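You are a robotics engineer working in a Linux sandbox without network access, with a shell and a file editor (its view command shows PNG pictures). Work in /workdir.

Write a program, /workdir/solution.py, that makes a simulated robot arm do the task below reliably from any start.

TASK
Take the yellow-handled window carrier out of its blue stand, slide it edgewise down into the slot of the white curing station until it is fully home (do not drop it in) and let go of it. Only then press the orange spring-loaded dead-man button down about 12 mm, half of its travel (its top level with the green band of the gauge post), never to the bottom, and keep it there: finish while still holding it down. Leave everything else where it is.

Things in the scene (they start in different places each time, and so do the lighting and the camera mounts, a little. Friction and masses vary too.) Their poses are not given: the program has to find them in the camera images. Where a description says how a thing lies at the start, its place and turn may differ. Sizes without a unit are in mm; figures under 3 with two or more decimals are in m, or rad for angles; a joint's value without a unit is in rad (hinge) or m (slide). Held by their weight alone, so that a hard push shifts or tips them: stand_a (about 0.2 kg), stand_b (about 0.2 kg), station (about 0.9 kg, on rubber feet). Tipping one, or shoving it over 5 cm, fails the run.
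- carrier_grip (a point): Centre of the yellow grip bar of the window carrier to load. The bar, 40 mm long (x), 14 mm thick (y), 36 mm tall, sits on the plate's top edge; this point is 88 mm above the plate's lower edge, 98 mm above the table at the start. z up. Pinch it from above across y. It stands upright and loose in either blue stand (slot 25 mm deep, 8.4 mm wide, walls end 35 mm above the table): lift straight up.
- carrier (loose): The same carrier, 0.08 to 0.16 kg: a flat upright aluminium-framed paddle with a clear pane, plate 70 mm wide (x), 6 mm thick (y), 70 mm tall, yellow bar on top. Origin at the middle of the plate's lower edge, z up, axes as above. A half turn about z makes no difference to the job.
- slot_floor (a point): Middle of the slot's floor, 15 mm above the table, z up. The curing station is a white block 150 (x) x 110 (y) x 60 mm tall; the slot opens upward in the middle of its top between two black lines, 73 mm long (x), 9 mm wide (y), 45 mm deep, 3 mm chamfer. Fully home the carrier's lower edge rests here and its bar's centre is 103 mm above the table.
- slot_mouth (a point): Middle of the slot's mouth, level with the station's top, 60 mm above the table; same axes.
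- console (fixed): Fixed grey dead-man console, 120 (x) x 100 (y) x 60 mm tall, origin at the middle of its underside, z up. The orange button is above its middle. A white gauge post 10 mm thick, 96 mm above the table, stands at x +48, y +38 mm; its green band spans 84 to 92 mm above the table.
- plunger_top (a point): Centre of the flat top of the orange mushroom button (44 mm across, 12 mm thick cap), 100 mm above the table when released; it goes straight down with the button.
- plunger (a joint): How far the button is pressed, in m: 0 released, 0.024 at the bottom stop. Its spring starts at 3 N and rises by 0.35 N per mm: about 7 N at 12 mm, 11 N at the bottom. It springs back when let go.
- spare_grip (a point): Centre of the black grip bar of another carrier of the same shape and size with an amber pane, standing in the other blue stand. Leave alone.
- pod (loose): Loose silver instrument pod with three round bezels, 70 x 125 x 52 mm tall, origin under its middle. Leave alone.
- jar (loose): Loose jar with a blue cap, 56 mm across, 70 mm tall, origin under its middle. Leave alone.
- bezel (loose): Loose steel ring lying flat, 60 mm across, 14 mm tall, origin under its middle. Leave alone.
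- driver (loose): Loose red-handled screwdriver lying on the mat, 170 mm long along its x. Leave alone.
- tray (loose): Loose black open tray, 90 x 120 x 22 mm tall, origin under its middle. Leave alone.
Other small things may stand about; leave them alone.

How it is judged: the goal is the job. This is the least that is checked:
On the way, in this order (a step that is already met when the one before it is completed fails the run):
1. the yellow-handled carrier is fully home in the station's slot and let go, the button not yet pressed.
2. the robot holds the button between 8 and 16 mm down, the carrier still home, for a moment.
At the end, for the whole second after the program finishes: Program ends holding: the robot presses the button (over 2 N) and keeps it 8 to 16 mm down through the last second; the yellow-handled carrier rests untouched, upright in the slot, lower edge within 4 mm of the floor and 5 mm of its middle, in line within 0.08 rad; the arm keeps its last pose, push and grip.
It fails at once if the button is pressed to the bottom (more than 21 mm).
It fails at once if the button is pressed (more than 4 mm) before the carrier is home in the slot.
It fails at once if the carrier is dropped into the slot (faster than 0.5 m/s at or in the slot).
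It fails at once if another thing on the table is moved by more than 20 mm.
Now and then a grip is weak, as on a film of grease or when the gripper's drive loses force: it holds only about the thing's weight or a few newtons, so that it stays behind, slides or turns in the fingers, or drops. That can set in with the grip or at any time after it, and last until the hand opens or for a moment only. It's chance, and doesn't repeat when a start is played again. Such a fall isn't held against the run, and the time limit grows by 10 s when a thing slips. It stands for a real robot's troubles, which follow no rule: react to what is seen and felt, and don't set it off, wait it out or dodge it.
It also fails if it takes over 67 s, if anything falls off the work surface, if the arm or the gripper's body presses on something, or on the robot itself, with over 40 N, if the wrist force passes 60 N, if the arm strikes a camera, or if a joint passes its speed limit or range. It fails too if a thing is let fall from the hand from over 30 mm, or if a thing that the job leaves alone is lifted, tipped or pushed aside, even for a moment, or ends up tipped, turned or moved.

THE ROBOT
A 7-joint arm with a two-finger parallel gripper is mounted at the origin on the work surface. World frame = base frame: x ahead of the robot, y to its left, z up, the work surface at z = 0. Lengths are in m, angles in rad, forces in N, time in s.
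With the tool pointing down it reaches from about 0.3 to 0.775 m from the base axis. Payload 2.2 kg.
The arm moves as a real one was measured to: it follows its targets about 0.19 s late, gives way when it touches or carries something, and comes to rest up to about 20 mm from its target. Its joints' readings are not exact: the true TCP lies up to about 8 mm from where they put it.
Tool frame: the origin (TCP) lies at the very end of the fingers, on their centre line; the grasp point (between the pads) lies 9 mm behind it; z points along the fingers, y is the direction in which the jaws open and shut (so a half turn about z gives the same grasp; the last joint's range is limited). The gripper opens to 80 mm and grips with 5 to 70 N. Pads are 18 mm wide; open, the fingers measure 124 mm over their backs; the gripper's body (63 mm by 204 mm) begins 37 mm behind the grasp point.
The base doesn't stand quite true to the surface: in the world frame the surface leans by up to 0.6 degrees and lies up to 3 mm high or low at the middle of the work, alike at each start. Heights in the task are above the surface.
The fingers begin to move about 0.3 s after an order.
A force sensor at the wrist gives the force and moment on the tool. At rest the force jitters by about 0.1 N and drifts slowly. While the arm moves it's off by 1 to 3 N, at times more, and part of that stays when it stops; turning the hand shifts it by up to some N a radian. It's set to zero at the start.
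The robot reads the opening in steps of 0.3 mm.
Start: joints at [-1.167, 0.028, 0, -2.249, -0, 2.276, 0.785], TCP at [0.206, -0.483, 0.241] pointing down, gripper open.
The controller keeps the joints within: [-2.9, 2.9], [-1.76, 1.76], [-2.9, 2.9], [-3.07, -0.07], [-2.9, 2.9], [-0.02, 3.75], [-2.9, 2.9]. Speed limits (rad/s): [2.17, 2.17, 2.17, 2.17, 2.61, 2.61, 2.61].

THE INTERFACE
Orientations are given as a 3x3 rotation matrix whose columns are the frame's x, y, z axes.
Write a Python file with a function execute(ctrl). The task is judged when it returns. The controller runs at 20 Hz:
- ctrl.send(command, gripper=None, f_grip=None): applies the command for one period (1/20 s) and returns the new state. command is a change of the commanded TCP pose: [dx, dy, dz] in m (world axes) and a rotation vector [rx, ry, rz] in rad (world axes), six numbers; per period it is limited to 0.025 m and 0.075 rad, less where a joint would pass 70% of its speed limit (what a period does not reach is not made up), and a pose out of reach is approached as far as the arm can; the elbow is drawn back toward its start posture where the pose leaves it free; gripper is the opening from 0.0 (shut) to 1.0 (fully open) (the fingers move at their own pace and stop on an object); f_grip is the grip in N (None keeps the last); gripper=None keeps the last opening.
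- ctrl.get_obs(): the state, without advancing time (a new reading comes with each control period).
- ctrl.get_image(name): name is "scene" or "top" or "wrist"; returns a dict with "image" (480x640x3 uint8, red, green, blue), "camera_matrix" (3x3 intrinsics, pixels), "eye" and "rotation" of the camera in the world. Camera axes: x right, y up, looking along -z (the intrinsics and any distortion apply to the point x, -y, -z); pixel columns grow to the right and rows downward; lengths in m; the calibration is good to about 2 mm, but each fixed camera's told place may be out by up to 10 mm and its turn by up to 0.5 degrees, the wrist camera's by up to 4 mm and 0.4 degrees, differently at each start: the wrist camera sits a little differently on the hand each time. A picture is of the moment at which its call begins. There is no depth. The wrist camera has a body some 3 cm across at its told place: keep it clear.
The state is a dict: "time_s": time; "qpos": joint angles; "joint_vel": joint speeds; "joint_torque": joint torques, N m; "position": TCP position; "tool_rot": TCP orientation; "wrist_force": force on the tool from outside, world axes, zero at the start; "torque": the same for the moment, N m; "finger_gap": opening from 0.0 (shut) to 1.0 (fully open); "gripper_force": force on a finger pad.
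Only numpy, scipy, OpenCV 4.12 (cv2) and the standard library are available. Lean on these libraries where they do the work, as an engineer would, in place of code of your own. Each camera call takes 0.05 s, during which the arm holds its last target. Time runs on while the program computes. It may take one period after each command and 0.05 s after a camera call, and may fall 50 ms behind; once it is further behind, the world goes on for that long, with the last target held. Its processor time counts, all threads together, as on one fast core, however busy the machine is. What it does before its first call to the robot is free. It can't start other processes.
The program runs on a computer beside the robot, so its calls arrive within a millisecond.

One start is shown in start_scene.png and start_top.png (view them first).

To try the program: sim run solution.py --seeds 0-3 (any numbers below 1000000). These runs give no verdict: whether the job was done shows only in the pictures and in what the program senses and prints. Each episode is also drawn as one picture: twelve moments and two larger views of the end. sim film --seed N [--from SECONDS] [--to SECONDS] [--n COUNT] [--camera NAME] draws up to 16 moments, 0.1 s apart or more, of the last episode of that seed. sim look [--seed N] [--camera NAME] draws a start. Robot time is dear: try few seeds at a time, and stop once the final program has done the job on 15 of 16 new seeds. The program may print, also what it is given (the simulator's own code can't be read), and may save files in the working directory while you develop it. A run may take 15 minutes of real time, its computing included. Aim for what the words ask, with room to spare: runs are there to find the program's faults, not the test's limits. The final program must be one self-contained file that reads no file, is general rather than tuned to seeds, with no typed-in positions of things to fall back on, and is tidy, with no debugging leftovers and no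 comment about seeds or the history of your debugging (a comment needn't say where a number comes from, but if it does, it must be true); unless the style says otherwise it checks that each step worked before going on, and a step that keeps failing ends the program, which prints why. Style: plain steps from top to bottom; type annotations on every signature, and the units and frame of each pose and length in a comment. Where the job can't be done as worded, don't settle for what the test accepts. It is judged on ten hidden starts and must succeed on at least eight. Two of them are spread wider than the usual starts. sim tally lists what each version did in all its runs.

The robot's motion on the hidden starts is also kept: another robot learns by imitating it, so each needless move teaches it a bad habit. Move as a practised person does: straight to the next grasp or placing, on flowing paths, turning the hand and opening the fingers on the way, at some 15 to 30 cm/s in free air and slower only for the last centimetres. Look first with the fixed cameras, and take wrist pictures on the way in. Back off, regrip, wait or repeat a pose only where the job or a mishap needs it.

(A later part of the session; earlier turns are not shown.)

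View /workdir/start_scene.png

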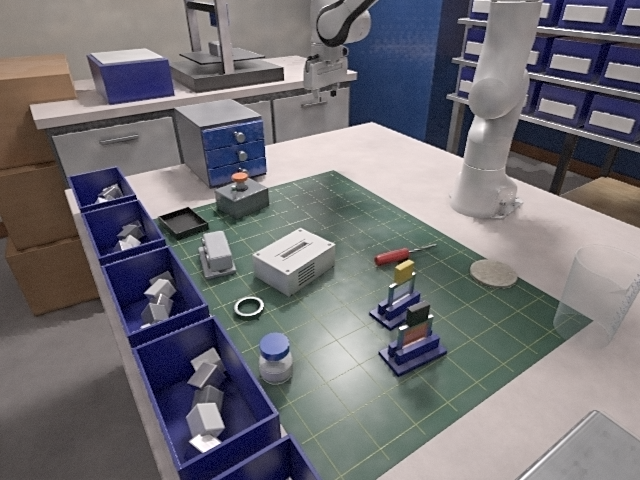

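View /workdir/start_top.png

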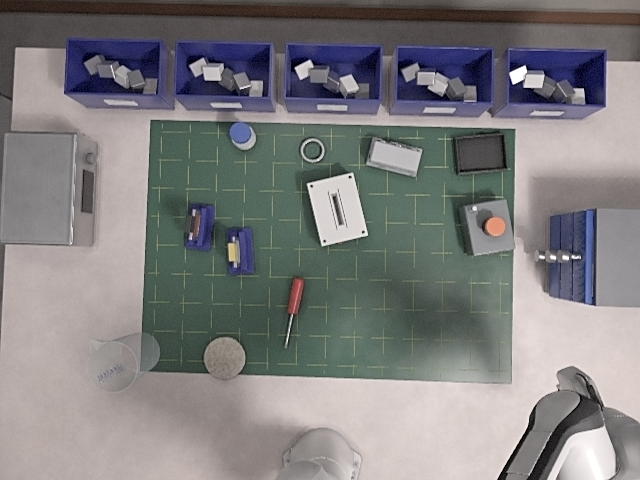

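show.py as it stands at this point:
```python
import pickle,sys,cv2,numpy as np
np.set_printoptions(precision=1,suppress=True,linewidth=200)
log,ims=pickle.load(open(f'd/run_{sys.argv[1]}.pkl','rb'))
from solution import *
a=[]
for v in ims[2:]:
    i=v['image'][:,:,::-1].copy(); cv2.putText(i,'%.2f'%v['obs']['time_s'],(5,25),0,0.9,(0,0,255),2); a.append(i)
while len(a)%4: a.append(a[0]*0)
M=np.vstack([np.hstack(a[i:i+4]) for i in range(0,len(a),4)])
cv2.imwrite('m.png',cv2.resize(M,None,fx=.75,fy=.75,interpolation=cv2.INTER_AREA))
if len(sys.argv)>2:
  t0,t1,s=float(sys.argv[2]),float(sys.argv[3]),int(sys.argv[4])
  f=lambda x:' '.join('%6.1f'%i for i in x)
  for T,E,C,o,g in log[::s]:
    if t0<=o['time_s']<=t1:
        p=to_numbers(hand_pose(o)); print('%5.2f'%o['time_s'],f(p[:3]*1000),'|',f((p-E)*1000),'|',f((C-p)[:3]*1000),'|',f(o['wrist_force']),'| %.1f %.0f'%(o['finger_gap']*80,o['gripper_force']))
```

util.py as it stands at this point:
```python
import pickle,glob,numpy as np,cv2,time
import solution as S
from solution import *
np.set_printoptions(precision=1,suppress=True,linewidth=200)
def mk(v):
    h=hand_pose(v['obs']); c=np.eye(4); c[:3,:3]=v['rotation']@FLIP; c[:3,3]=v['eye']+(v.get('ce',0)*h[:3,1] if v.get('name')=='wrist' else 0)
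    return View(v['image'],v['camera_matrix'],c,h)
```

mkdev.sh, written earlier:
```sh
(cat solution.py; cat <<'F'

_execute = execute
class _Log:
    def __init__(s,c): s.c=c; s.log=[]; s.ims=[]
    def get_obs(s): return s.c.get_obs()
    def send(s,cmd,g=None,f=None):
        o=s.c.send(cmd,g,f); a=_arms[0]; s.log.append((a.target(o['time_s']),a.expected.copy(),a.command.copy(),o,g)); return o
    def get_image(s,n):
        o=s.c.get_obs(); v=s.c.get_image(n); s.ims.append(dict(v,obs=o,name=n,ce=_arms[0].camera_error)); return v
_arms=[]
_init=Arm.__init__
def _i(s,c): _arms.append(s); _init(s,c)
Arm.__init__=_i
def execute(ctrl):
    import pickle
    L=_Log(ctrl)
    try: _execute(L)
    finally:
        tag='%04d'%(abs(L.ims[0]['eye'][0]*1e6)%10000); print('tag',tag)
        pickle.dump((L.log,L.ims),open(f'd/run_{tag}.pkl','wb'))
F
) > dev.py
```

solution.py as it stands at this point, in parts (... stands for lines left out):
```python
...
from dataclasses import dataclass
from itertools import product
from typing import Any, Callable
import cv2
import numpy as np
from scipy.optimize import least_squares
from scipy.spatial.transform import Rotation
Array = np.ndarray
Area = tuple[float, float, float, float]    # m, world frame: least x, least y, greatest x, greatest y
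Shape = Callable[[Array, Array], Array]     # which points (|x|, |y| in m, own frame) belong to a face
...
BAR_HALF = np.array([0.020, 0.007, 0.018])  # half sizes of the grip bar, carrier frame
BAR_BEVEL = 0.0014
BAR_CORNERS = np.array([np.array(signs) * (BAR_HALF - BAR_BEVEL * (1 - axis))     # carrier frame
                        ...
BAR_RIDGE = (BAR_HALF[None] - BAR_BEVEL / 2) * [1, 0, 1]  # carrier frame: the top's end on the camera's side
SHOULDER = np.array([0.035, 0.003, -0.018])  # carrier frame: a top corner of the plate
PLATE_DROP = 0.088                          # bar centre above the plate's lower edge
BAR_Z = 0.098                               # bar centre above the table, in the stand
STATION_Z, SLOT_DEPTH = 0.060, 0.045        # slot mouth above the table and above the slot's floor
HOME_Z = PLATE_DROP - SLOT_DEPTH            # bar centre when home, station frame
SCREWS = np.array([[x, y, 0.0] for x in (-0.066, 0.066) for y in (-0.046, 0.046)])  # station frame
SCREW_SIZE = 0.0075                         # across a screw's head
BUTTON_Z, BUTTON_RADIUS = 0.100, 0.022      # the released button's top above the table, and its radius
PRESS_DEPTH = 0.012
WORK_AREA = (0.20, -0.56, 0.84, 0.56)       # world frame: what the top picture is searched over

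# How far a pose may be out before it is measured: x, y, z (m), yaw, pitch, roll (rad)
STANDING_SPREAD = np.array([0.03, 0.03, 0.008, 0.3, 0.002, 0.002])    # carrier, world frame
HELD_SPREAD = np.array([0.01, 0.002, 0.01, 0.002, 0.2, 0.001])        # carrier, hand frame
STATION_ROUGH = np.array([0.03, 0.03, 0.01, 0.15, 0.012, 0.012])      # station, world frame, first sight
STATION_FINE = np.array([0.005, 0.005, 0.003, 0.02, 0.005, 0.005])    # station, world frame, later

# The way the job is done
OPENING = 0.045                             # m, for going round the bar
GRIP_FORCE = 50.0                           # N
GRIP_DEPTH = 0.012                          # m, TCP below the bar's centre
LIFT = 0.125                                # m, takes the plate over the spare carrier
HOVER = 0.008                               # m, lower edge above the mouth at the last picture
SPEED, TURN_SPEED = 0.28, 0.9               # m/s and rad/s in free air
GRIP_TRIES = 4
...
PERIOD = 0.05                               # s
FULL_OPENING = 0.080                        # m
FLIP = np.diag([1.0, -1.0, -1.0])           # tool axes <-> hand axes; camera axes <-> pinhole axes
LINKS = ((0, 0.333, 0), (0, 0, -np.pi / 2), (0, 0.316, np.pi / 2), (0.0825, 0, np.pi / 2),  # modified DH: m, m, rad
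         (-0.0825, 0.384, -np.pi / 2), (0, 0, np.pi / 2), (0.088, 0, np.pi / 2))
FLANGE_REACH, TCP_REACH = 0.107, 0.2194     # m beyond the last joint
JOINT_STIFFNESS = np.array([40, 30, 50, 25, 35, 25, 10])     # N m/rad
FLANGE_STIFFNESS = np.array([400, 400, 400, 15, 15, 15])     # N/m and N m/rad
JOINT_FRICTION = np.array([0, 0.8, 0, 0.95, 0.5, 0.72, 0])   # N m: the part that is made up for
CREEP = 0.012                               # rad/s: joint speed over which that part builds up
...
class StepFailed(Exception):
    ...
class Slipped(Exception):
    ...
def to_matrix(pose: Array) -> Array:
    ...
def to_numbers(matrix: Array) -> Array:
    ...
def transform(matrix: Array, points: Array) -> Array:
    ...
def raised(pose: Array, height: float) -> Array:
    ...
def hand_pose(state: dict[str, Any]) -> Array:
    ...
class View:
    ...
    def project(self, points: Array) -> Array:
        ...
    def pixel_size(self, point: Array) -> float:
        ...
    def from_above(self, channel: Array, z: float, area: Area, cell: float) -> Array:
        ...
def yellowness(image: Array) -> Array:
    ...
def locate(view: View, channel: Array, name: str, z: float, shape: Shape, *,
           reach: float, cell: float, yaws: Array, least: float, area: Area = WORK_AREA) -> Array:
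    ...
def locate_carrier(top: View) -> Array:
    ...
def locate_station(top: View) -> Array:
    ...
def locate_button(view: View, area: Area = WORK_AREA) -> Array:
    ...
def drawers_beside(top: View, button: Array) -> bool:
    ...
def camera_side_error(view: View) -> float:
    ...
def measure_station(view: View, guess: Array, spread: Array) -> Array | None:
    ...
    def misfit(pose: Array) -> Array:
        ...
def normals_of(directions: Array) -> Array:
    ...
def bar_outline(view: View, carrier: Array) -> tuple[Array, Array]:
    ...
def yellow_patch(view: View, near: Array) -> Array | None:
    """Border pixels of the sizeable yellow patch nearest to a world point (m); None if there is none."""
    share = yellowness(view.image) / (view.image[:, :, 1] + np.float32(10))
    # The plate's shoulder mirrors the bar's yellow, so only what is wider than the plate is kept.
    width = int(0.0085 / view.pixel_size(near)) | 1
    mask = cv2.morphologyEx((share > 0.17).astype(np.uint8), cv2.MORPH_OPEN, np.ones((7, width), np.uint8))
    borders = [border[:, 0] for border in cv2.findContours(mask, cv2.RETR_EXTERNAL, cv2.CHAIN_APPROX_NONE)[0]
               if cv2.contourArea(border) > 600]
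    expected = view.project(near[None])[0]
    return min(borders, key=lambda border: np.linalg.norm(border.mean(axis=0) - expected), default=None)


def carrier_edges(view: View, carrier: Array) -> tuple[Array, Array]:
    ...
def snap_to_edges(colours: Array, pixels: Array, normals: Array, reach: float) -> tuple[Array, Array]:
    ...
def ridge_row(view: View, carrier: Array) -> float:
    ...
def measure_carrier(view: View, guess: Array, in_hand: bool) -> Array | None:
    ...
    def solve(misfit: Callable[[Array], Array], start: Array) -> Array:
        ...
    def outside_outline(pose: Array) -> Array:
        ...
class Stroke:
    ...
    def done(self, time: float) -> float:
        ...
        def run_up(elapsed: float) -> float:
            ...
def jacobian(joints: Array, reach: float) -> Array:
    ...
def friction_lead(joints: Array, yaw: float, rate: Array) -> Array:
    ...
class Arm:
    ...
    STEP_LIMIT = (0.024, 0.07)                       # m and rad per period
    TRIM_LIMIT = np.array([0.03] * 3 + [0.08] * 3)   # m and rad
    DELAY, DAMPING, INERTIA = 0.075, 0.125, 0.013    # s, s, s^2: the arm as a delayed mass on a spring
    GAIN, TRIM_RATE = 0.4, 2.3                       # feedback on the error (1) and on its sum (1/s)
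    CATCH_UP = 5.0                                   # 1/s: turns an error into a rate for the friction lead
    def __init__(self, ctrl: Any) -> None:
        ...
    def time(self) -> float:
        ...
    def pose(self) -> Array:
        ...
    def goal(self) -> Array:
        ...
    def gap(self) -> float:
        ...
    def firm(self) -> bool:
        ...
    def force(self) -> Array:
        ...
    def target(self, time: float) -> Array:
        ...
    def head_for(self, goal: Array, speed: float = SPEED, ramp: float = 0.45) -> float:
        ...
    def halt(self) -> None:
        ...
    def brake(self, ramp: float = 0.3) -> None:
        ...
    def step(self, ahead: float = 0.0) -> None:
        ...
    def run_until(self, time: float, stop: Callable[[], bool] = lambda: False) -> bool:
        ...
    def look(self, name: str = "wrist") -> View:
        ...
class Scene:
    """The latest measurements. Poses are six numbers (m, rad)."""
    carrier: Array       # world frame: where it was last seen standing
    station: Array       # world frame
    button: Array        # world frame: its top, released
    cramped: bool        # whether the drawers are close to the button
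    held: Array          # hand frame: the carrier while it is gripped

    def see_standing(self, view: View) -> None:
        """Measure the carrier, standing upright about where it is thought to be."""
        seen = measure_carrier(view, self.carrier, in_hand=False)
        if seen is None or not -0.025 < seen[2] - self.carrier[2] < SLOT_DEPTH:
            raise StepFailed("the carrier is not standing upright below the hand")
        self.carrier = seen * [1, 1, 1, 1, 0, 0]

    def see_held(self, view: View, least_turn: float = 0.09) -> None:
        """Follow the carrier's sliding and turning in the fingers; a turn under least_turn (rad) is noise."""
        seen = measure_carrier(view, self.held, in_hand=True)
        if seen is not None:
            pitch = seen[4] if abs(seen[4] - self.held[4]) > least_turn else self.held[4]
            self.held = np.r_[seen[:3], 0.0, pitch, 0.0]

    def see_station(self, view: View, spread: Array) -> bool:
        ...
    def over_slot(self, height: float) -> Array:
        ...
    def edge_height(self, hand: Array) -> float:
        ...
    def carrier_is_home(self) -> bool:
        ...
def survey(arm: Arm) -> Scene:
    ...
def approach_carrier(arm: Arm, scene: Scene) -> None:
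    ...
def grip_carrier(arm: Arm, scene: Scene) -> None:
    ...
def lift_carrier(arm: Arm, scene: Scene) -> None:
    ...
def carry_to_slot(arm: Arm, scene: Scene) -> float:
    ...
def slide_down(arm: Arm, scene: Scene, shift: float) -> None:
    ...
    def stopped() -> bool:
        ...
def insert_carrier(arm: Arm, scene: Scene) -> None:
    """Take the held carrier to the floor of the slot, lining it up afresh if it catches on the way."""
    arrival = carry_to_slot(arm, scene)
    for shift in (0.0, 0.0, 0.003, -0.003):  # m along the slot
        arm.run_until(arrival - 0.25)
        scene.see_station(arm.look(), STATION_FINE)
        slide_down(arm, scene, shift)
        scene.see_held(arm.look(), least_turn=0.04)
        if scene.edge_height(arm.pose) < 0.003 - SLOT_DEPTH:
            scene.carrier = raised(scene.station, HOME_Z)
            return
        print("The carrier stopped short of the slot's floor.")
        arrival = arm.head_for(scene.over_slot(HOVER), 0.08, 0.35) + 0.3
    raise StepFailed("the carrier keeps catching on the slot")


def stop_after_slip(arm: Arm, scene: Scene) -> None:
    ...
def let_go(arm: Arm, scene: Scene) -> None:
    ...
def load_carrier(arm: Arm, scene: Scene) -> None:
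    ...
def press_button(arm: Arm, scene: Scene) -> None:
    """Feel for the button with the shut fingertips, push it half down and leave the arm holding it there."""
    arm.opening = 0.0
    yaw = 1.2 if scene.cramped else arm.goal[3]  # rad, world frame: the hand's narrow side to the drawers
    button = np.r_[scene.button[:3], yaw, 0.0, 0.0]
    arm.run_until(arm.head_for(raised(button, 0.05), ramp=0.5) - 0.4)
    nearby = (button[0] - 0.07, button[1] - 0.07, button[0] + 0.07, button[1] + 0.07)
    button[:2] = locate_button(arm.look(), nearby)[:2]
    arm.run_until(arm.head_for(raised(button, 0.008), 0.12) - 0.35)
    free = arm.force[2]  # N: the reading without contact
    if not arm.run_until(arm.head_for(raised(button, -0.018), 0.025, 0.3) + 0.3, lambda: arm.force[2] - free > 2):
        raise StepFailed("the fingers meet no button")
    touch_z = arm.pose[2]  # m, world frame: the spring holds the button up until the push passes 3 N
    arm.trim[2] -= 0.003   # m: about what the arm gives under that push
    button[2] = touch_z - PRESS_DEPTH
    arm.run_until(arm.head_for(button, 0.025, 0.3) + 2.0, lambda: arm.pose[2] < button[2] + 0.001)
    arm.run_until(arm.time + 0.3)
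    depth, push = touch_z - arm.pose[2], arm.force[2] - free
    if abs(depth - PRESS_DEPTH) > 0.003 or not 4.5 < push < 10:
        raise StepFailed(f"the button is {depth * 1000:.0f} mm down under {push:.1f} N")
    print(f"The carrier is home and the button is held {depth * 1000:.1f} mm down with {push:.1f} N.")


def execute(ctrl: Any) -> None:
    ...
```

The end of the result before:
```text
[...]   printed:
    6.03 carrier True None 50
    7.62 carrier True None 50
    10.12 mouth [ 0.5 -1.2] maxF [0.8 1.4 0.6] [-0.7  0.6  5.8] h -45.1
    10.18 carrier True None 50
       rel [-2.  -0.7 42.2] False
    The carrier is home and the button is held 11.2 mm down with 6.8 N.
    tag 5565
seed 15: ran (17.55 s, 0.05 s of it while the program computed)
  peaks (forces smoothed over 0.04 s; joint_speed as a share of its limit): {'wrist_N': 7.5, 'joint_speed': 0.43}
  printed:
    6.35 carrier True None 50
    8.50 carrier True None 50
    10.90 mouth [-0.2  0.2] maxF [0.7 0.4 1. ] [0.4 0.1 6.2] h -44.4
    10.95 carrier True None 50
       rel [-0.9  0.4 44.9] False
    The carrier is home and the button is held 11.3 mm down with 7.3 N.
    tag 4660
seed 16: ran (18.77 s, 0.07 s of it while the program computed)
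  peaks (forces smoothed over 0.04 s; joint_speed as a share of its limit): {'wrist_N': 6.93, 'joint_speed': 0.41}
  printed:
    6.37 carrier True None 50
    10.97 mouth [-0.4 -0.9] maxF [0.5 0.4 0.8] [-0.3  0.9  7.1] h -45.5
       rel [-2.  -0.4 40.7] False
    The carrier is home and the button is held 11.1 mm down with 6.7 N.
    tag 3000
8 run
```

```bash
cd /workdir; python3 show.py 2923 11.5 16 3; python3 - <<'E'
from util import *
o=[]
ims=pickle.load(open('d/run_2923.pkl','rb'))[1]; a=ims[-1]['image'][:,:,::-1]
for tag in ('5565','4660','3000'):
    ims=pickle.load(open(f'd/run_{tag}.pkl','rb'))[1]
    for k in (4,6):
        v=mk(ims[k]); im=v.image[:,:,::-1].copy(); b=yellow_patch(v,transform(v.hand,np.array([0,0,.012])))
        print(im[360,325],im[460,325])
        if b is not None:
            for q in b: im[q[1],q[0]]=(0,0,255)
        o.append(cv2.resize(im[240:,260:400],None,fx=2,fy=2))
cv2.imwrite('m.png',np.vstack([np.hstack(o),np.hstack([a,np.zeros((480,1040,3),np.uint8)])]))
E
```

View /workdir/m.png

```text
11.51  614.1  -11.2   95.2 |    0.5    1.3   -1.1    0.1   -2.5    0.9 |   -6.2    0.2   24.1 |    1.2    2.5   -0.8 | 43.1 0
11.66  614.0  -11.1  103.3 |    0.4    1.4   -1.9   -0.1   -0.9    1.8 |   -7.3   -0.5   36.8 |    0.5    2.3   -0.9 | 45.1 0
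11.81  613.7  -11.0  122.2 |    0.1    1.4   -1.1   -0.3    0.4    3.2 |   -6.1   -1.2   33.9 |    0.8    2.9   -0.3 | 45.1 0
12.01  613.6  -11.5  149.9 |    0.0    1.0    1.4    0.6   -4.1    2.4 |   -7.5   -5.8   12.5 |    1.5    2.2    0.7 | 45.1 0
12.16  613.2  -14.4  158.7 |    0.5   -0.2    1.3   -3.5   -5.4   -1.2 |  -17.6  -24.4    2.3 |    1.5    3.8    0.7 | 45.1 0
12.31  606.6  -29.8  156.9 |    0.9   -2.4   -1.5   -4.9    3.3   -2.0 |  -28.7  -39.9    5.8 |    1.7    4.2   -0.2 | 38.8 0
12.46  593.0  -62.7  154.7 |    2.5   -6.5   -3.7   -2.9    8.2   -0.4 |  -33.4  -37.5   10.0 |    1.2    3.7    0.3 | 24.3 0
12.61  574.5 -100.6  155.8 |    3.4   -7.7   -2.4  -14.2    6.1    1.5 |  -36.0  -32.4    9.9 |    0.8    3.0    0.1 | 9.5 0
12.76  553.4 -133.6  158.4 |    1.9   -3.5    0.3  -13.9    2.3    4.7 |  -35.2  -35.4    6.6 |   -0.2    3.0    1.4 | 0.7 0
12.91  531.2 -167.5  159.9 |   -0.6   -0.4    2.0   -7.3    0.6    3.9 |  -31.9  -39.3    3.7 |    1.1    3.7    0.5 | 0.3 0
13.06  509.4 -204.4  159.6 |   -2.8   -0.0    1.9   -5.0   -0.7    4.0 |  -28.0  -39.6    2.9 |   -0.2    4.1    0.0 | 0.3 0
13.21  489.0 -241.8  158.6 |   -3.6   -0.4    1.0   -4.8   -2.6    5.3 |  -22.9  -40.3    0.5 |    0.4    4.0    1.0 | 0.3 0
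13.36  469.1 -278.0  158.5 |   -3.9    0.6    1.1   -3.5   -2.6    3.7 |  -16.4  -43.9    0.4 |    0.0    3.9   -0.1 | 0.3 0
13.51  450.2 -313.4  159.6 |   -3.2    2.4    2.3   -2.2   -0.7   -2.2 |  -17.3  -46.1   -0.7 |   -0.6    4.1    0.2 | 0.3 0
13.66  431.7 -349.9  160.1 |   -2.0    3.0    2.9   -1.9    1.8   -3.1 |  -15.5  -42.7   -2.6 |    0.2    3.9    0.4 | 0.3 0
13.86  408.8 -393.8  158.3 |   -1.0    4.4    1.3  -17.2   -0.3    2.6 |   -5.0  -24.5   -1.4 |   -1.2    3.0   -0.7 | 0.3 0
14.01  400.0 -412.8  156.2 |   -0.2    3.6   -0.7  -17.0   -0.8    3.6 |    5.6   -5.0    1.0 |   -1.2    2.7   -0.0 | 0.3 0
14.16  398.7 -419.3  155.1 |    1.6    2.9   -1.7  -11.5    0.6    2.3 |    2.8   -3.4    4.4 |   -1.0    4.1    0.3 | 0.3 0
14.31  399.5 -420.8  155.9 |    2.4    1.4   -0.9    4.9    1.4   -0.2 |   -2.7    1.9    6.4 |   -1.0    4.1    0.2 | 0.3 0
[117 205 235] [110 198 229]
[ 89 160 184] [ 82 152 176]
[101 164 175] [ 58 112 122]
[ 91 154 165] [ 49  97 105]
[ 80 127 130] [ 85 155 166]
[58 89 91] [ 51  99 106]
```

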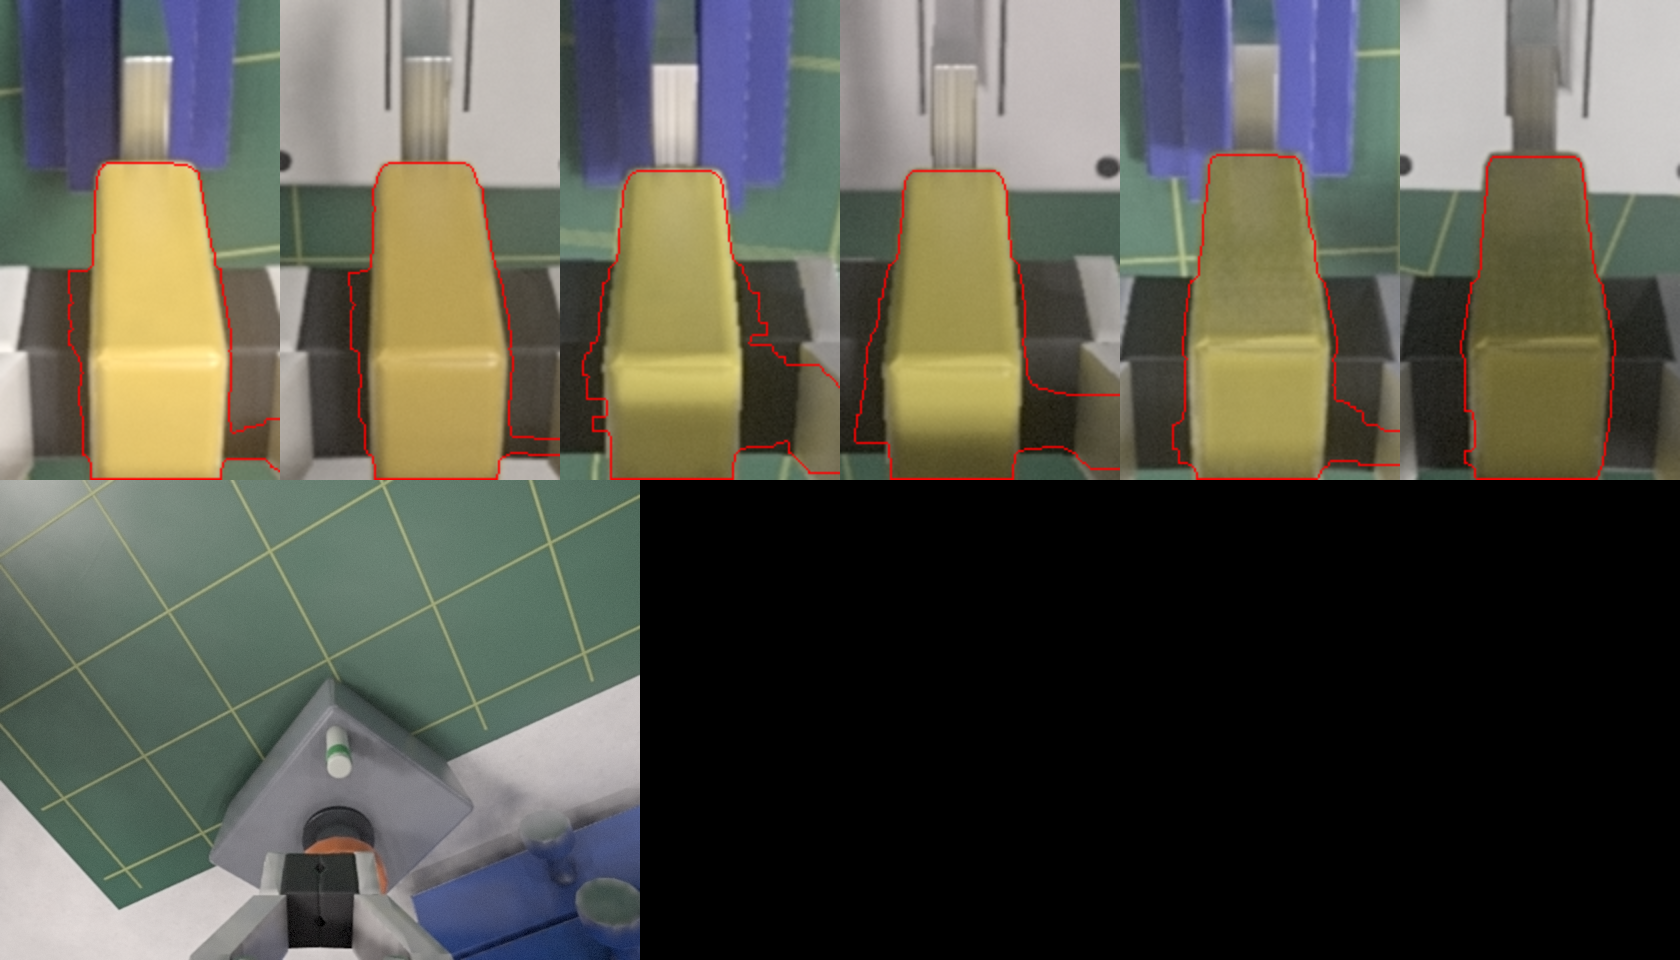

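```bash
cd /workdir; python3 - <<'E'
s=open('solution.py').read()
s=s.replace('''    share = yellowness(view.image) / (view.image[:, :, 1] + np.float32(10))
    # The plate's shoulder mirrors the bar's yellow, so only what is wider than the plate is kept.
    width = int(0.0085 / view.pixel_size(near)) | 1
    mask = cv2.morphologyEx((share > 0.17).astype(np.uint8), cv2.MORPH_OPEN, np.ones((7, width), np.uint8))
''','''    yellow = yellowness(view.image) > np.maximum(0.18 * view.image[:, :, 1], 18)
    # The plate's shoulder mirrors the bar's yellow, so only what is wider than the plate is kept.
    width = int(0.0085 / view.pixel_size(near)) | 1
    mask = cv2.morphologyEx(yellow.astype(np.uint8), cv2.MORPH_OPEN, np.ones((7, width), np.uint8))
''')
s=s.replace('''    arm.run_until(arm.head_for(raised(button, 0.05), ramp=0.5) - 0.4)
''','''    end = arm.head_for(raised(button, 0.055), ramp=0.5)
    # From further off the fingers may hide the button.
    arm.run_until(end, lambda: np.linalg.norm(arm.pose[:2] - button[:2]) < 0.018)
''')
s=s.replace("arm.pose[2] < button[2] + 0.001)","arm.pose[2] < button[2] + 0.0008)").replace("arm.trim[2] -= 0.003 ","arm.trim[2] -= 0.004 ")
open('solution.py','w').write(s)
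E
cat > t4.py <<'E'
from util import *
for f in sorted(glob.glob('d/run_*')):
    log,ims=pickle.load(open(f,'rb')); out=[]
    for im in ims[2:]:
        if im['name']!='wrist': continue
        v=mk(im); g=im['obs']['finger_gap']
        if .16<g<.19:
            r=measure_carrier(v,np.array([0,0,.012,0,0,0]),True); out.append('None' if r is None else '%.1f/%.1f/%.0f'%tuple(r[[0,2,4]]*1000))
        elif g>.5:
            h=to_numbers(v.hand); r=measure_carrier(v,np.r_[h[:2],.103,h[3],0,0],False); out.append('[None]' if r is None else '[%.1f]'%(r[2]*1000))
    print(f[-8:-4],*out)
E
python3 t4.py
```

```text
0326 [90.4] [106.7] -1.8/12.2/-3 -2.0/12.0/-4 -1.9/12.4/6 -2.2/12.2/8 -2.7/11.4/-1 [108.8]
0478 [104.9] [104.9] [105.4] -1.6/13.0/-34 -1.8/13.0/-31 -1.9/12.9/-30 -2.2/12.4/-35 -2.0/12.8/-29 [107.3]
2171 [89.0] [101.8] -2.0/13.2/9 -2.4/12.5/-0 -2.8/12.0/-3 -2.8/12.1/1 -2.8/12.1/0 [104.8]
2443 [107.4] [108.3] -2.0/12.2/2 -1.9/12.3/2 -1.8/12.5/6 -2.3/11.7/-2 -2.1/12.0/-1 [109.9]
2923 [95.2] [105.0] -1.6/12.1/3 -1.5/12.1/-6 -1.7/12.0/-6 -2.0/11.4/-14 -1.6/13.2/12 [108.7]
3000 [96.8] [106.2] 0.7/12.8/-6 0.6/12.8/-4 0.4/12.9/4 -0.5/12.2/11 0.4/12.8/8 [107.6]
4660 [111.3] [106.9] -2.2/12.9/-42 -2.1/13.0/-40 -2.3/12.8/-42 -2.5/12.5/-45 -2.5/12.4/-46 [111.2]
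4808 [94.6] [99.9] -2.6/12.5/-5 -2.1/13.5/8 -2.6/12.6/-3 -2.8/12.4/2 -2.6/12.7/5 [102.7]
4900 [89.3] [101.9] -1.9/12.1/-9 -1.9/12.0/-5 -1.9/12.1/-2 -2.0/12.0/-3 -1.9/12.1/-3 [104.8]
5275 [104.1] [104.7] -0.4/17.3/-2 -0.4/17.3/-1 -0.3/17.4/-2 -0.8/16.8/-4 -1.1/16.4/-8 -0.8/16.7/7 [108.5]
5565 [104.7] [104.9] None -1.4/12.3/-5 -1.5/12.1/-5 -1.5/12.1/-5 -1.6/12.4/10 [108.1]
6859 [103.1] [104.6] -1.7/11.8/0 -2.2/11.2/-4 -2.6/10.9/-4 -2.7/10.7/-4 -2.2/11.6/6 [108.5]
7914 [103.2] [103.7] -1.3/12.6/-4 -1.3/12.5/-5 -1.3/12.7/-3 -1.7/12.1/-9 -1.4/12.4/1 [107.1]
7935 [80.3] [105.8] -0.4/13.7/2 -0.3/13.6/-12 -0.7/13.4/-6 -0.7/13.1/-13 -0.5/13.5/-2 [107.3]
8630 [105.5] [105.8] -3.3/11.4/-19 -3.3/11.5/-17 -3.3/11.6/-13 -3.3/11.7/-11 -3.1/12.1/-5 [107.4]
9284 [99.4] [106.4] -2.0/12.5/4 -1.9/12.7/6 -2.1/12.5/5 -2.3/12.0/-2 -1.9/12.5/10 [108.5]
9848 [102.1] [102.8] -3.4/13.2/1 -3.8/12.6/-6 -3.8/12.7/-6 -4.0/12.4/-8 -4.0/12.2/-12 [107.0]
```

```bash
cd /workdir; python3 - <<'E'
s=open('solution.py').read()
s=s.replace('''    yellow = yellowness(view.image) > np.maximum(0.18 * view.image[:, :, 1], 18)
''','''    tint = yellowness(view.image)
    glow = max(0.28 * cv2.blur(tint, (15, 15)).max(), 16)  # grey levels: what the bar casts on the pads
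    yellow = tint > np.maximum(0.18 * view.image[:, :, 1], glow)
''')
s=s.replace('''view: View, least_turn: float = 0.09) -> None:
        """Follow the carrier's sliding and turning in the fingers; a turn under least_turn (rad) is noise."""''','''view: View) -> None:
        """Follow the carrier's sliding and turning in the fingers."""''')
s=s.replace("> least_turn else","> LEAST_TURN else").replace(", least_turn=0.04)",")")
s=s.replace('''
# The way the job''','''LEAST_TURN = 0.07                           # rad: a smaller turn in the fingers can't be told from noise

# The way the job''')
open('solution.py','w').write(s)
E
sed -i 's/h=to_numbers(v.hand); r=measure_carrier(v,np.r_\[h\[:2\],.103,h\[3\],0,0\],False)/h=to_numbers(v.hand); r=measure_carrier(v,locate_carrier(mk(ims[0])) if len(out)<2 else np.r_[h[:2],.103,h[3],0,0],False)/' t4.py; python3 t4.py; sh mkdev.sh;  sim run dev.py --seeds 1,17-27 2>&1 | grep -v -e drawn -e printed
```

```text
0326 [90.6] [106.6] -1.8/12.2/-3 -2.0/12.0/-4 -1.9/12.4/6 -2.2/12.2/8 -2.7/11.4/-1 [108.9]
0478 [104.9] [104.9] [105.4] -1.7/12.8/-36 -1.8/12.9/-32 -1.9/12.8/-31 -2.2/12.4/-36 -2.0/12.8/-29 [107.3]
2171 [88.3] [101.8] -2.0/13.1/8 -2.4/12.5/-0 -2.8/11.9/-3 -2.9/11.9/-1 -2.8/12.1/0 [104.8]
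2443 [101.2] [108.3] -2.0/12.1/1 -1.9/12.3/2 -1.8/12.6/6 -2.3/11.7/-2 -2.1/12.0/-0 [109.9]
2923 [93.5] [104.8] -1.6/12.1/4 -1.5/12.1/-6 -1.7/12.0/-6 -2.0/11.4/-14 -1.6/13.2/12 [108.6]
3000 [96.9] [101.7] 0.8/12.9/-5 0.6/12.8/-5 0.6/12.9/2 -0.5/12.0/5 0.6/12.9/7 [107.6]
4660 [111.2] [106.8] -2.2/12.9/-43 -2.2/13.0/-40 -2.3/12.8/-42 -2.5/12.6/-44 -2.5/12.4/-46 [111.3]
4808 [95.9] [99.9] -2.7/12.5/-6 -2.1/13.5/7 -2.6/12.7/-2 -2.9/12.3/1 -2.7/12.6/4 [102.7]
4900 [85.7] [100.8] -1.9/12.1/-8 -1.9/12.0/-5 -1.9/12.2/-1 -1.9/12.1/-1 -1.9/12.2/-1 [104.7]
5275 [103.8] [104.7] -0.4/17.2/-2 -0.3/17.4/-1 -0.3/17.4/-1 -0.7/16.9/-3 -1.0/16.5/-8 -0.8/16.7/6 [108.4]
5565 [104.7] [104.8] -1.3/12.4/-4 -1.4/12.3/-4 -1.5/12.2/-5 -1.5/12.1/-5 -1.4/12.5/9 [108.1]
6859 [97.1] [103.7] -1.7/11.9/1 -2.2/11.3/-3 -2.5/10.9/-4 -2.6/10.8/-4 -2.2/11.6/6 [108.5]
7914 [102.7] [103.6] -1.3/12.7/-3 -1.4/12.5/-6 -1.3/12.7/-4 -1.7/12.1/-9 -1.5/12.4/1 [107.1]
7935 [80.0] [104.2] -0.2/13.8/-3 -0.2/13.7/-10 -0.7/13.4/-7 -0.6/13.3/-13 -0.4/13.7/-2 [108.5]
8630 [105.2] [105.8] -3.3/11.4/-19 -3.3/11.5/-17 -3.2/11.7/-11 -3.4/11.6/-13 -3.1/12.1/-5 [107.4]
9284 [97.2] [106.3] -1.9/12.6/5 -1.9/12.6/6 -2.1/12.5/5 -2.2/12.1/-1 -1.9/12.6/10 [108.5]
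9848 [101.4] [102.6] -3.4/13.2/1 -3.8/12.6/-7 -3.8/12.6/-7 -3.9/12.4/-8 -4.1/12.1/-13 [107.0]
seed 1: ran (19.1 s)
  peaks (forces smoothed over 0.04 s; joint_speed as a share of its limit): {'wrist_N': 7.19, 'joint_speed': 0.46}
    10.35 mouth [ 0.5 -0. ] maxF [0.7 0.7 1. ] [ 0.5 -0.4  7.9] h -45.5
       rel [ 1.1 -0.3 42.7] True
    The carrier is home and the button is held 11.2 mm down with 6.1 N.
    tag 2923
seed 17: ran (18.87 s, 0.07 s of it while the program computed)
  peaks (forces smoothed over 0.04 s; joint_speed as a share of its limit): {'wrist_N': 7.12, 'joint_speed': 0.44}
    10.37 mouth [ 0.5 -0.3] maxF [0.5 0.8 0.9] [-0.4  0.2  4.6] h -45.9
       rel [ 0.6 -0.8 42.7] True
    The carrier is home and the button is held 11.4 mm down with 6.9 N.
    tag 0660
seed 18: ran (19.0 s, 0.05 s of it while the program computed)
  peaks (forces smoothed over 0.04 s; joint_speed as a share of its limit): {'wrist_N': 6.82, 'joint_speed': 0.38}
    11.10 mouth [ 0.4 -0.2] maxF [0.7 0.6 1.1] [0.  0.1 5.8] h -45.4
    11.15 carrier True [ -0.1   0.   -0.1  -4.9 -59.8  -0.4] 50
       rel [-1.8 -0.5 39.1] False
    The carrier is home and the button is held 11.3 mm down with 6.8 N.
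    tag 6768
seed 19: ran (19.95 s)
  peaks (forces smoothed over 0.04 s; joint_speed as a share of its limit): {'wrist_N': 7.02, 'joint_speed': 0.44}
    11.40 mouth [0.7 0.1] maxF [1.1 0.6 1.1] [-0.1  0.   4.7] h -44.9
       rel [ 0.9 -0.2 43.8] True
    The carrier is home and the button is held 11.2 mm down with 6.0 N.
    tag 0557
seed 20: ran (21.75 s, 0.05 s of it while the program computed)
  peaks (forces smoothed over 0.04 s; joint_speed as a share of its limit): {'wrist_N': 7.18, 'joint_speed': 0.33}
    The grip on the carrier slipped.
       rel [ 40.9 392.7  37.8] False
    13.70 mouth [-0.2 -0. ] maxF [0.4 0.7 0.6] [0.1 0.1 6.8] h -46.5
       rel [-0.4  0.4 42.1] False
    The carrier is home and the button is held 11.2 mm down with 7.1 N.
    tag 7537
seed 21: ran (17.5 s, 0.05 s of it while the program computed)
  peaks (forces smoothed over 0.04 s; joint_speed as a share of its limit): {'wrist_N': 7.13, 'joint_speed': 0.41}
    6.20 carrier True [ -2.    0.1  -1.3   0.2 -43.1   0.2] 50
    10.70 mouth [-0.1 -0.7] maxF [0.6 0.5 0.6] [-0.8  0.2  9.5] h -45.3
       rel [-0.1  0.  42.8] False
    The carrier is home and the button is held 11.4 mm down with 6.4 N.
    tag 6688
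seed 22: ran (19.5 s, 0.05 s of it while the program computed)
  peaks (forces smoothed over 0.04 s; joint_speed as a share of its limit): {'wrist_N': 6.96, 'joint_speed': 0.4}
    11.65 mouth [0.3 0.4] maxF [0.7 0.5 1. ] [-0.2 -0.2  4.7] h -44.9
       rel [ 0.4 -0.3 42.2] False
    The carrier is home and the button is held 11.3 mm down with 7.0 N.
    tag 6712
seed 23: ran (17.65 s)
  peaks (forces smoothed over 0.04 s; joint_speed as a share of its limit): {'wrist_N': 7.07, 'joint_speed': 0.29}
    9.75 mouth [0.  0.2] maxF [1.1 0.7 4. ] [-0.9  0.6  4.1] h -46.0
       rel [-0.5 -0.2 42.1] False
    The carrier is home and the button is held 11.4 mm down with 6.8 N.
    tag 7246
seed 24: ran (19.95 s)
  peaks (forces smoothed over 0.04 s; joint_speed as a share of its limit): {'wrist_N': 6.89, 'joint_speed': 0.45}
    6.40 carrier True [ -1.7  -0.1  -0.4   0.1 -45.9   0.3] 50
    9.85 no station
    11.60 mouth [ 0.5 -0.1] maxF [0.6 0.8 1. ] [0.3 1.  5.2] h -45.6
       rel [-0.4  0.3 41. ] True
    The carrier is home and the button is held 11.2 mm down with 7.0 N.
    tag 5094
seed 25: ran (19.6 s, 0.05 s of it while the program computed)
  peaks (forces smoothed over 0.04 s; joint_speed as a share of its limit): {'wrist_N': 6.78, 'joint_speed': 0.27}
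    The grip on the carrier slipped.
       rel [-28.2 260.3  38.1] False
    12.65 mouth [ 0.8 -0.1] maxF [0.4 0.5 0.8] [-1.7  0.7  9. ] h -45.4
       rel [ 0.4  0.9 43.1] False
    The carrier is home and the button is held 11.3 mm down with 6.8 N.
    tag 1406
seed 26: ran (18.4 s)
  peaks (forces smoothed over 0.04 s; joint_speed as a share of its limit): {'wrist_N': 7.27, 'joint_speed': 0.5}
    10.35 mouth [ 0.5 -0.1] maxF [0.4 0.4 0.8] [-0.4 -0.2  5. ] h -45.2
       rel [-0.9 -1.  42.8] False
    The carrier is home and the button is held 11.2 mm down with 6.9 N.
    tag 7908
seed 27: ran (17.85 s, 0.05 s of it while the program computed)
  peaks (forces smoothed over 0.04 s; joint_speed as a share of its limit): {'wrist_N': 7.43, 'joint_speed': 0.43}
    10.70 mouth [-0.  -0.4] maxF [0.7 1.  3.6] [-0.8  0.7  4.1] h -46.0
       rel [ 0.4 -0.  42.6] False
    The carrier is home and the button is held 11.4 mm down with 6.6 N.
    tag 7597
12 run
```

```bash
cd /workdir; python3 show.py 1406 4.6 19.7 3 | cut -c1-27,72-140; python3 show.py 5094; ls -t pics | head -14
```

View /workdir/m.png

```text
 4.65  459.4  157.7   91.4 |    3.9    2.9    1.0 |   -0.1    0.1    0.2 | 45.1 0
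 4.80  459.3  157.8   91.0 |    2.6    3.1    3.1 |   -0.2    0.2    0.3 | 34.2 0
 4.95  459.1  158.0   90.8 |    2.6    3.0    4.4 |   -0.1    0.1    0.3 | 19.4 0
 5.10  459.2  158.2   90.7 |    1.9    2.2    6.4 |   -0.4   -0.1    0.8 | 13.5 50
 5.25  459.4  158.5   91.0 |   -2.5   -0.1   24.0 |   -0.4    0.1   -1.0 | 13.8 12
 5.40  460.7  159.3   96.9 |   -4.4   -1.7   12.6 |    0.1   -0.0   -0.0 | 13.8 4
 5.55  461.7  159.3  102.3 |   -6.5   -2.2    9.9 |    0.1   -0.0    0.1 | 13.8 4
 5.70  461.4  159.2  104.6 |   -6.9   -2.6    8.0 |   -0.0   -0.3    0.7 | 24.7 0
 5.85  461.2  158.8  106.0 |   -7.3   -2.4   14.7 |   -0.2    0.2    0.0 | 39.5 0
 6.00  460.7  158.3  109.8 |   -7.2   -1.9   25.2 |   -0.3    0.2   -0.4 | 44.7 0
 6.15  460.4  158.0  120.5 |   -6.9   -1.4   29.1 |   -0.3    0.3   -0.2 | 45.1 0
 6.35  460.4  158.1  141.5 |   -5.6   -0.7   16.5 |    0.2   -0.0    0.1 | 45.1 0
 6.50  460.5  158.4  152.1 |   -1.7    0.6   -8.4 |   -0.5   -0.2    1.2 | 45.1 0
 6.65  459.7  158.2  150.2 |   -0.3   -0.7  -23.6 |   -0.1   -0.4    0.7 | 45.1 0
 6.80  458.6  157.5  137.7 |    2.2    0.4  -28.1 |   -0.0    0.3    0.7 | 45.1 0
 6.95  458.2  157.3  119.4 |    8.4    2.7  -22.3 |    0.1   -0.2    0.4 | 45.1 0
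 7.10  458.1  157.1  102.4 |    9.6    3.5   -9.7 |   -0.6   -0.3   -0.6 | 45.1 0
 7.25  459.9  157.7   93.5 |    4.7    1.9   -1.6 |    0.2   -0.1    0.2 | 45.1 0
 7.40  461.0  158.0   91.5 |   -2.8   -0.9    3.2 |   -0.3   -0.0    0.3 | 45.1 0
 7.55  461.2  158.0   91.4 |   -4.3   -1.2    4.1 |   -0.1    0.2    0.5 | 34.2 0
 7.70  460.5  157.7   90.9 |   -4.3   -0.6    5.3 |   -0.1   -0.1    0.2 | 19.4 0
 7.85  460.4  157.6   90.8 |   -4.7    0.1    6.9 |   -0.1    0.3    0.3 | 13.5 50
 8.00  460.5  157.6   91.1 |   -7.3   -0.4   24.3 |    0.1    0.2   -1.4 | 13.5 50
 8.15  460.4  157.6   97.5 |   -7.9   -0.4   45.8 |    0.3   -0.0   -2.3 | 13.5 50
 8.30  459.7  157.2  118.5 |   -7.1    0.4   53.1 |    1.1    0.1   -2.0 | 13.5 50
 8.50  459.3  157.5  162.0 |   -1.0   -3.0   47.5 |   -0.2    0.1   -1.5 | 13.5 50
 8.65  460.3  155.3  193.0 |   -5.7  -26.8   25.4 |   -0.1    1.6    0.2 | 13.5 50
 8.80  461.8  138.5  211.5 |   -9.3  -47.0    7.9 |   -0.6    1.3   -0.2 | 13.5 50
 8.95  462.9  103.8  215.3 |   -8.9  -47.2    7.4 |    1.3    0.5   -0.6 | 13.5 50
 9.10  463.1   62.7  214.9 |  -10.7  -47.2    9.7 |    1.0   -0.9   -2.4 | 13.5 50
 9.25  462.6   23.7  216.3 |  -10.2  -49.9    8.7 |   -0.1    0.6   -1.5 | 13.5 50
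 9.40  461.5  -17.2  217.9 |   -1.1  -49.5    5.1 |    0.1   -0.5   -0.9 | 13.5 50
 9.60  458.8  -68.7  218.6 |    6.9  -23.5    2.7 |   -0.3   -1.3   -1.5 | 13.5 50
 9.75  460.2  -89.6  218.9 |   10.9  -10.0   -8.6 |   -0.3   -1.5   -1.2 | 13.5 50
 9.90  461.9  -96.9  213.6 |    9.4  -12.0  -18.1 |   -0.2    0.1   -0.7 | 13.5 50
10.05  463.9 -103.3  201.4 |    3.0   -7.6  -20.7 |   -0.3    0.2   -0.6 | 13.5 50
10.25  464.5 -111.5  181.3 |    1.8    1.3   -8.3 |   -0.3   -0.0   -1.7 | 13.5 50
10.40  464.3 -112.7  172.3 |    2.2    3.2   -5.2 |    0.0   -0.4   -1.5 | 13.5 50
10.55  465.4 -110.7  167.8 |    0.7    0.3  -10.6 |    0.0   -0.2   -1.1 | 13.5 50
10.70  465.1 -110.1  161.2 |    0.7   -1.4   -9.8 |   -0.4    0.2   -0.8 | 13.5 50
10.85  463.9 -111.5  153.7 |    5.4   -0.9   -3.6 |    0.0   -0.1   -0.6 | 13.5 50
11.05  463.8 -112.3  148.6 |    5.1    1.1   -2.2 |   -0.3   -0.2   -1.4 | 13.5 50
11.20  464.8 -111.5  147.3 |    2.1    1.1   -5.7 |   -0.1    0.1   -0.9 | 13.5 50
11.35  465.4 -110.8  144.1 |    0.2    0.4   -5.8 |   -0.0    0.2   -1.1 | 13.5 50
11.50  464.8 -110.9  139.7 |    0.7    0.4   -7.5 |   -0.0   -0.3   -0.9 | 13.5 50
11.65  464.4 -111.1  135.0 |    2.2    0.5  -13.4 |    0.1    0.3   -0.6 | 13.5 50
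11.80  464.8 -111.0  127.0 |    2.3    0.3  -14.3 |    0.0    0.1   -0.7 | 13.5 50
11.95  464.8 -110.9  116.7 |    3.6   -0.2  -11.3 |    0.3    0.1   -1.0 | 13.5 50
12.10  464.4 -111.0  107.0 |    5.0   -0.6   -4.4 |    0.1   -0.0   -1.9 | 13.5 50
12.25  463.8 -111.0  101.5 |    5.6   -0.7   -3.3 |   -0.3    0.1   -1.2 | 13.5 50
12.40  463.9 -111.1   98.8 |    5.7   -0.7   -3.0 |    0.1   -0.2   -1.3 | 13.5 50
12.55  463.9 -111.1   96.4 |    5.9   -0.8   -3.7 |    0.1   -0.1   -0.8 | 13.5 50
12.75  464.6 -111.2   94.9 |    0.7   -0.1    2.7 |   -0.3    0.1    1.8 | 13.5 50
12.90  464.6 -111.3   94.9 |   -1.9    0.2    4.5 |   -0.2    0.2    2.2 | 13.5 50
13.05  464.6 -111.3   94.9 |   -2.2    0.2    4.6 |   -0.1   -0.0   -0.0 | 15.8 0
13.20  464.6 -111.1   94.9 |   -3.8    0.4    9.5 |    0.0   -0.0    0.2 | 29.3 0
13.35  464.6 -111.0   95.7 |   -6.1    0.6   23.8 |   -0.0   -0.2   -0.3 | 42.8 0
13.50  463.8 -110.8  103.9 |   -6.0    0.5   36.0 |    0.0    0.1   -0.2 | 45.1 0
13.65  463.8 -110.9  122.2 |   -5.0    0.1   33.5 |   -0.4   -0.1    0.3 | 45.1 0
13.85  464.1 -111.2  148.9 |   -7.1   -4.0   13.6 |   -0.2    0.1    0.8 | 45.1 0
14.00  462.9 -113.9  158.4 |  -22.4  -19.9    3.5 |    0.2    0.5    0.7 | 45.1 0
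14.15  453.8 -127.1  158.2 |  -35.8  -34.7    4.8 |    0.7    0.8   -0.0 | 38.8 0
14.30  433.0 -154.7  156.6 |  -38.8  -34.1    8.3 |    1.2    1.2    0.8 | 24.3 0
14.45  407.3 -187.8  158.0 |  -39.5  -30.2    8.3 |    0.2    0.0    1.1 | 9.5 0
14.60  380.4 -217.5  160.8 |  -28.7  -18.5    5.3 |   -0.0   -0.7    0.3 | 0.7 0
14.75  358.7 -238.2  162.8 |  -12.5   -6.3    1.6 |   -1.1   -0.8   -0.1 | 0.3 0
14.95  348.7 -247.9  163.1 |    0.4   -9.3   -2.8 |   -0.2   -0.2    0.5 | 0.3 0
15.10  347.2 -250.4  162.7 |    1.4  -11.7  -11.7 |    0.2    0.4    0.4 | 0.3 0
15.25  344.9 -255.8  158.1 |    3.8   -8.9  -21.7 |    0.0   -0.0    0.9 | 0.3 0
15.40  343.3 -260.4  146.6 |    5.8   -6.0  -24.3 |   -0.1   -0.9    0.9 | 0.3 0
15.55  342.5 -262.1  131.2 |    7.0   -5.7  -16.7 |    0.1   -0.2    0.0 | 0.3 0
15.70  343.2 -263.2  118.9 |    6.5   -6.1  -10.2 |    0.6   -0.3   -0.3 | 0.3 0
15.85  344.3 -265.0  111.7 |    2.8   -3.6   -8.1 |   -0.0   -0.3    0.1 | 0.3 0
16.00  344.0 -266.2  107.0 |    0.4   -0.1   -6.8 |   -0.4   -0.2   -0.0 | 0.3 0
16.15  343.7 -266.7  103.6 |    1.0    0.8   -6.7 |   -0.5    0.2    2.7 | 0.3 1
16.30  343.8 -266.7  102.1 |    1.2    0.8  -12.4 |   -2.1    0.7    3.8 | 0.3 2
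16.45  343.8 -266.7   98.9 |    2.9   -0.5  -11.8 |   -1.9    0.9    4.4 | 0.3 2
16.60  343.8 -266.6   96.1 |    3.7   -1.0  -12.1 |   -2.0    0.8    5.5 | 0.3 3
16.75  343.8 -266.6   94.2 |    3.7   -0.9  -10.3 |   -2.2    0.4    6.6 | 0.3 3
16.90  343.8 -266.5   93.6 |    2.7   -0.2  -10.3 |   -1.9    0.2    6.6 | 0.3 3
17.05  343.8 -266.5   93.5 |    3.0   -0.7  -11.4 |   -1.6   -0.1    6.6 | 0.3 3
17.20  343.8 -266.5   93.2 |    2.7   -0.6  -11.7 |   -1.7   -0.1    6.7 | 0.3 3
17.35  343.7 -266.5   92.8 |    2.1   -0.1  -11.6 |   -1.5   -0.3    6.9 | 0.3 3
17.50  343.7 -266.5   92.7 |    1.7    0.5  -11.6 |   -1.4   -0.3    6.9 | 0.3 3
17.65  343.7 -266.5   92.6 |    1.8    0.8  -11.8 |   -1.5   -0.4    6.9 | 0.3 3
17.80  343.7 -266.5   92.6 |    1.8    1.0  -12.0 |   -1.3   -0.5    7.0 | 0.3 3
17.95  343.7 -266.5   92.4 |    1.7    1.3  -11.9 |   -1.3   -0.7    7.1 | 0.3 3
18.10  343.7 -266.5   92.3 |    1.7    1.6  -11.9 |   -1.2   -0.7    7.2 | 0.3 3
18.25  343.6 -266.4   92.3 |    1.8    1.8  -12.1 |   -1.0   -0.8    7.2 | 0.3 3
film_78_27.png
film_78_26.png
film_78_25.png
film_78_24.png
film_78_23.png
film_78_22.png
film_78_21.png
film_78_20.png
film_78_19.png
film_78_18.png
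film_78_17.png
film_78_1.png
film_66_16.png
film_66_15.png
```

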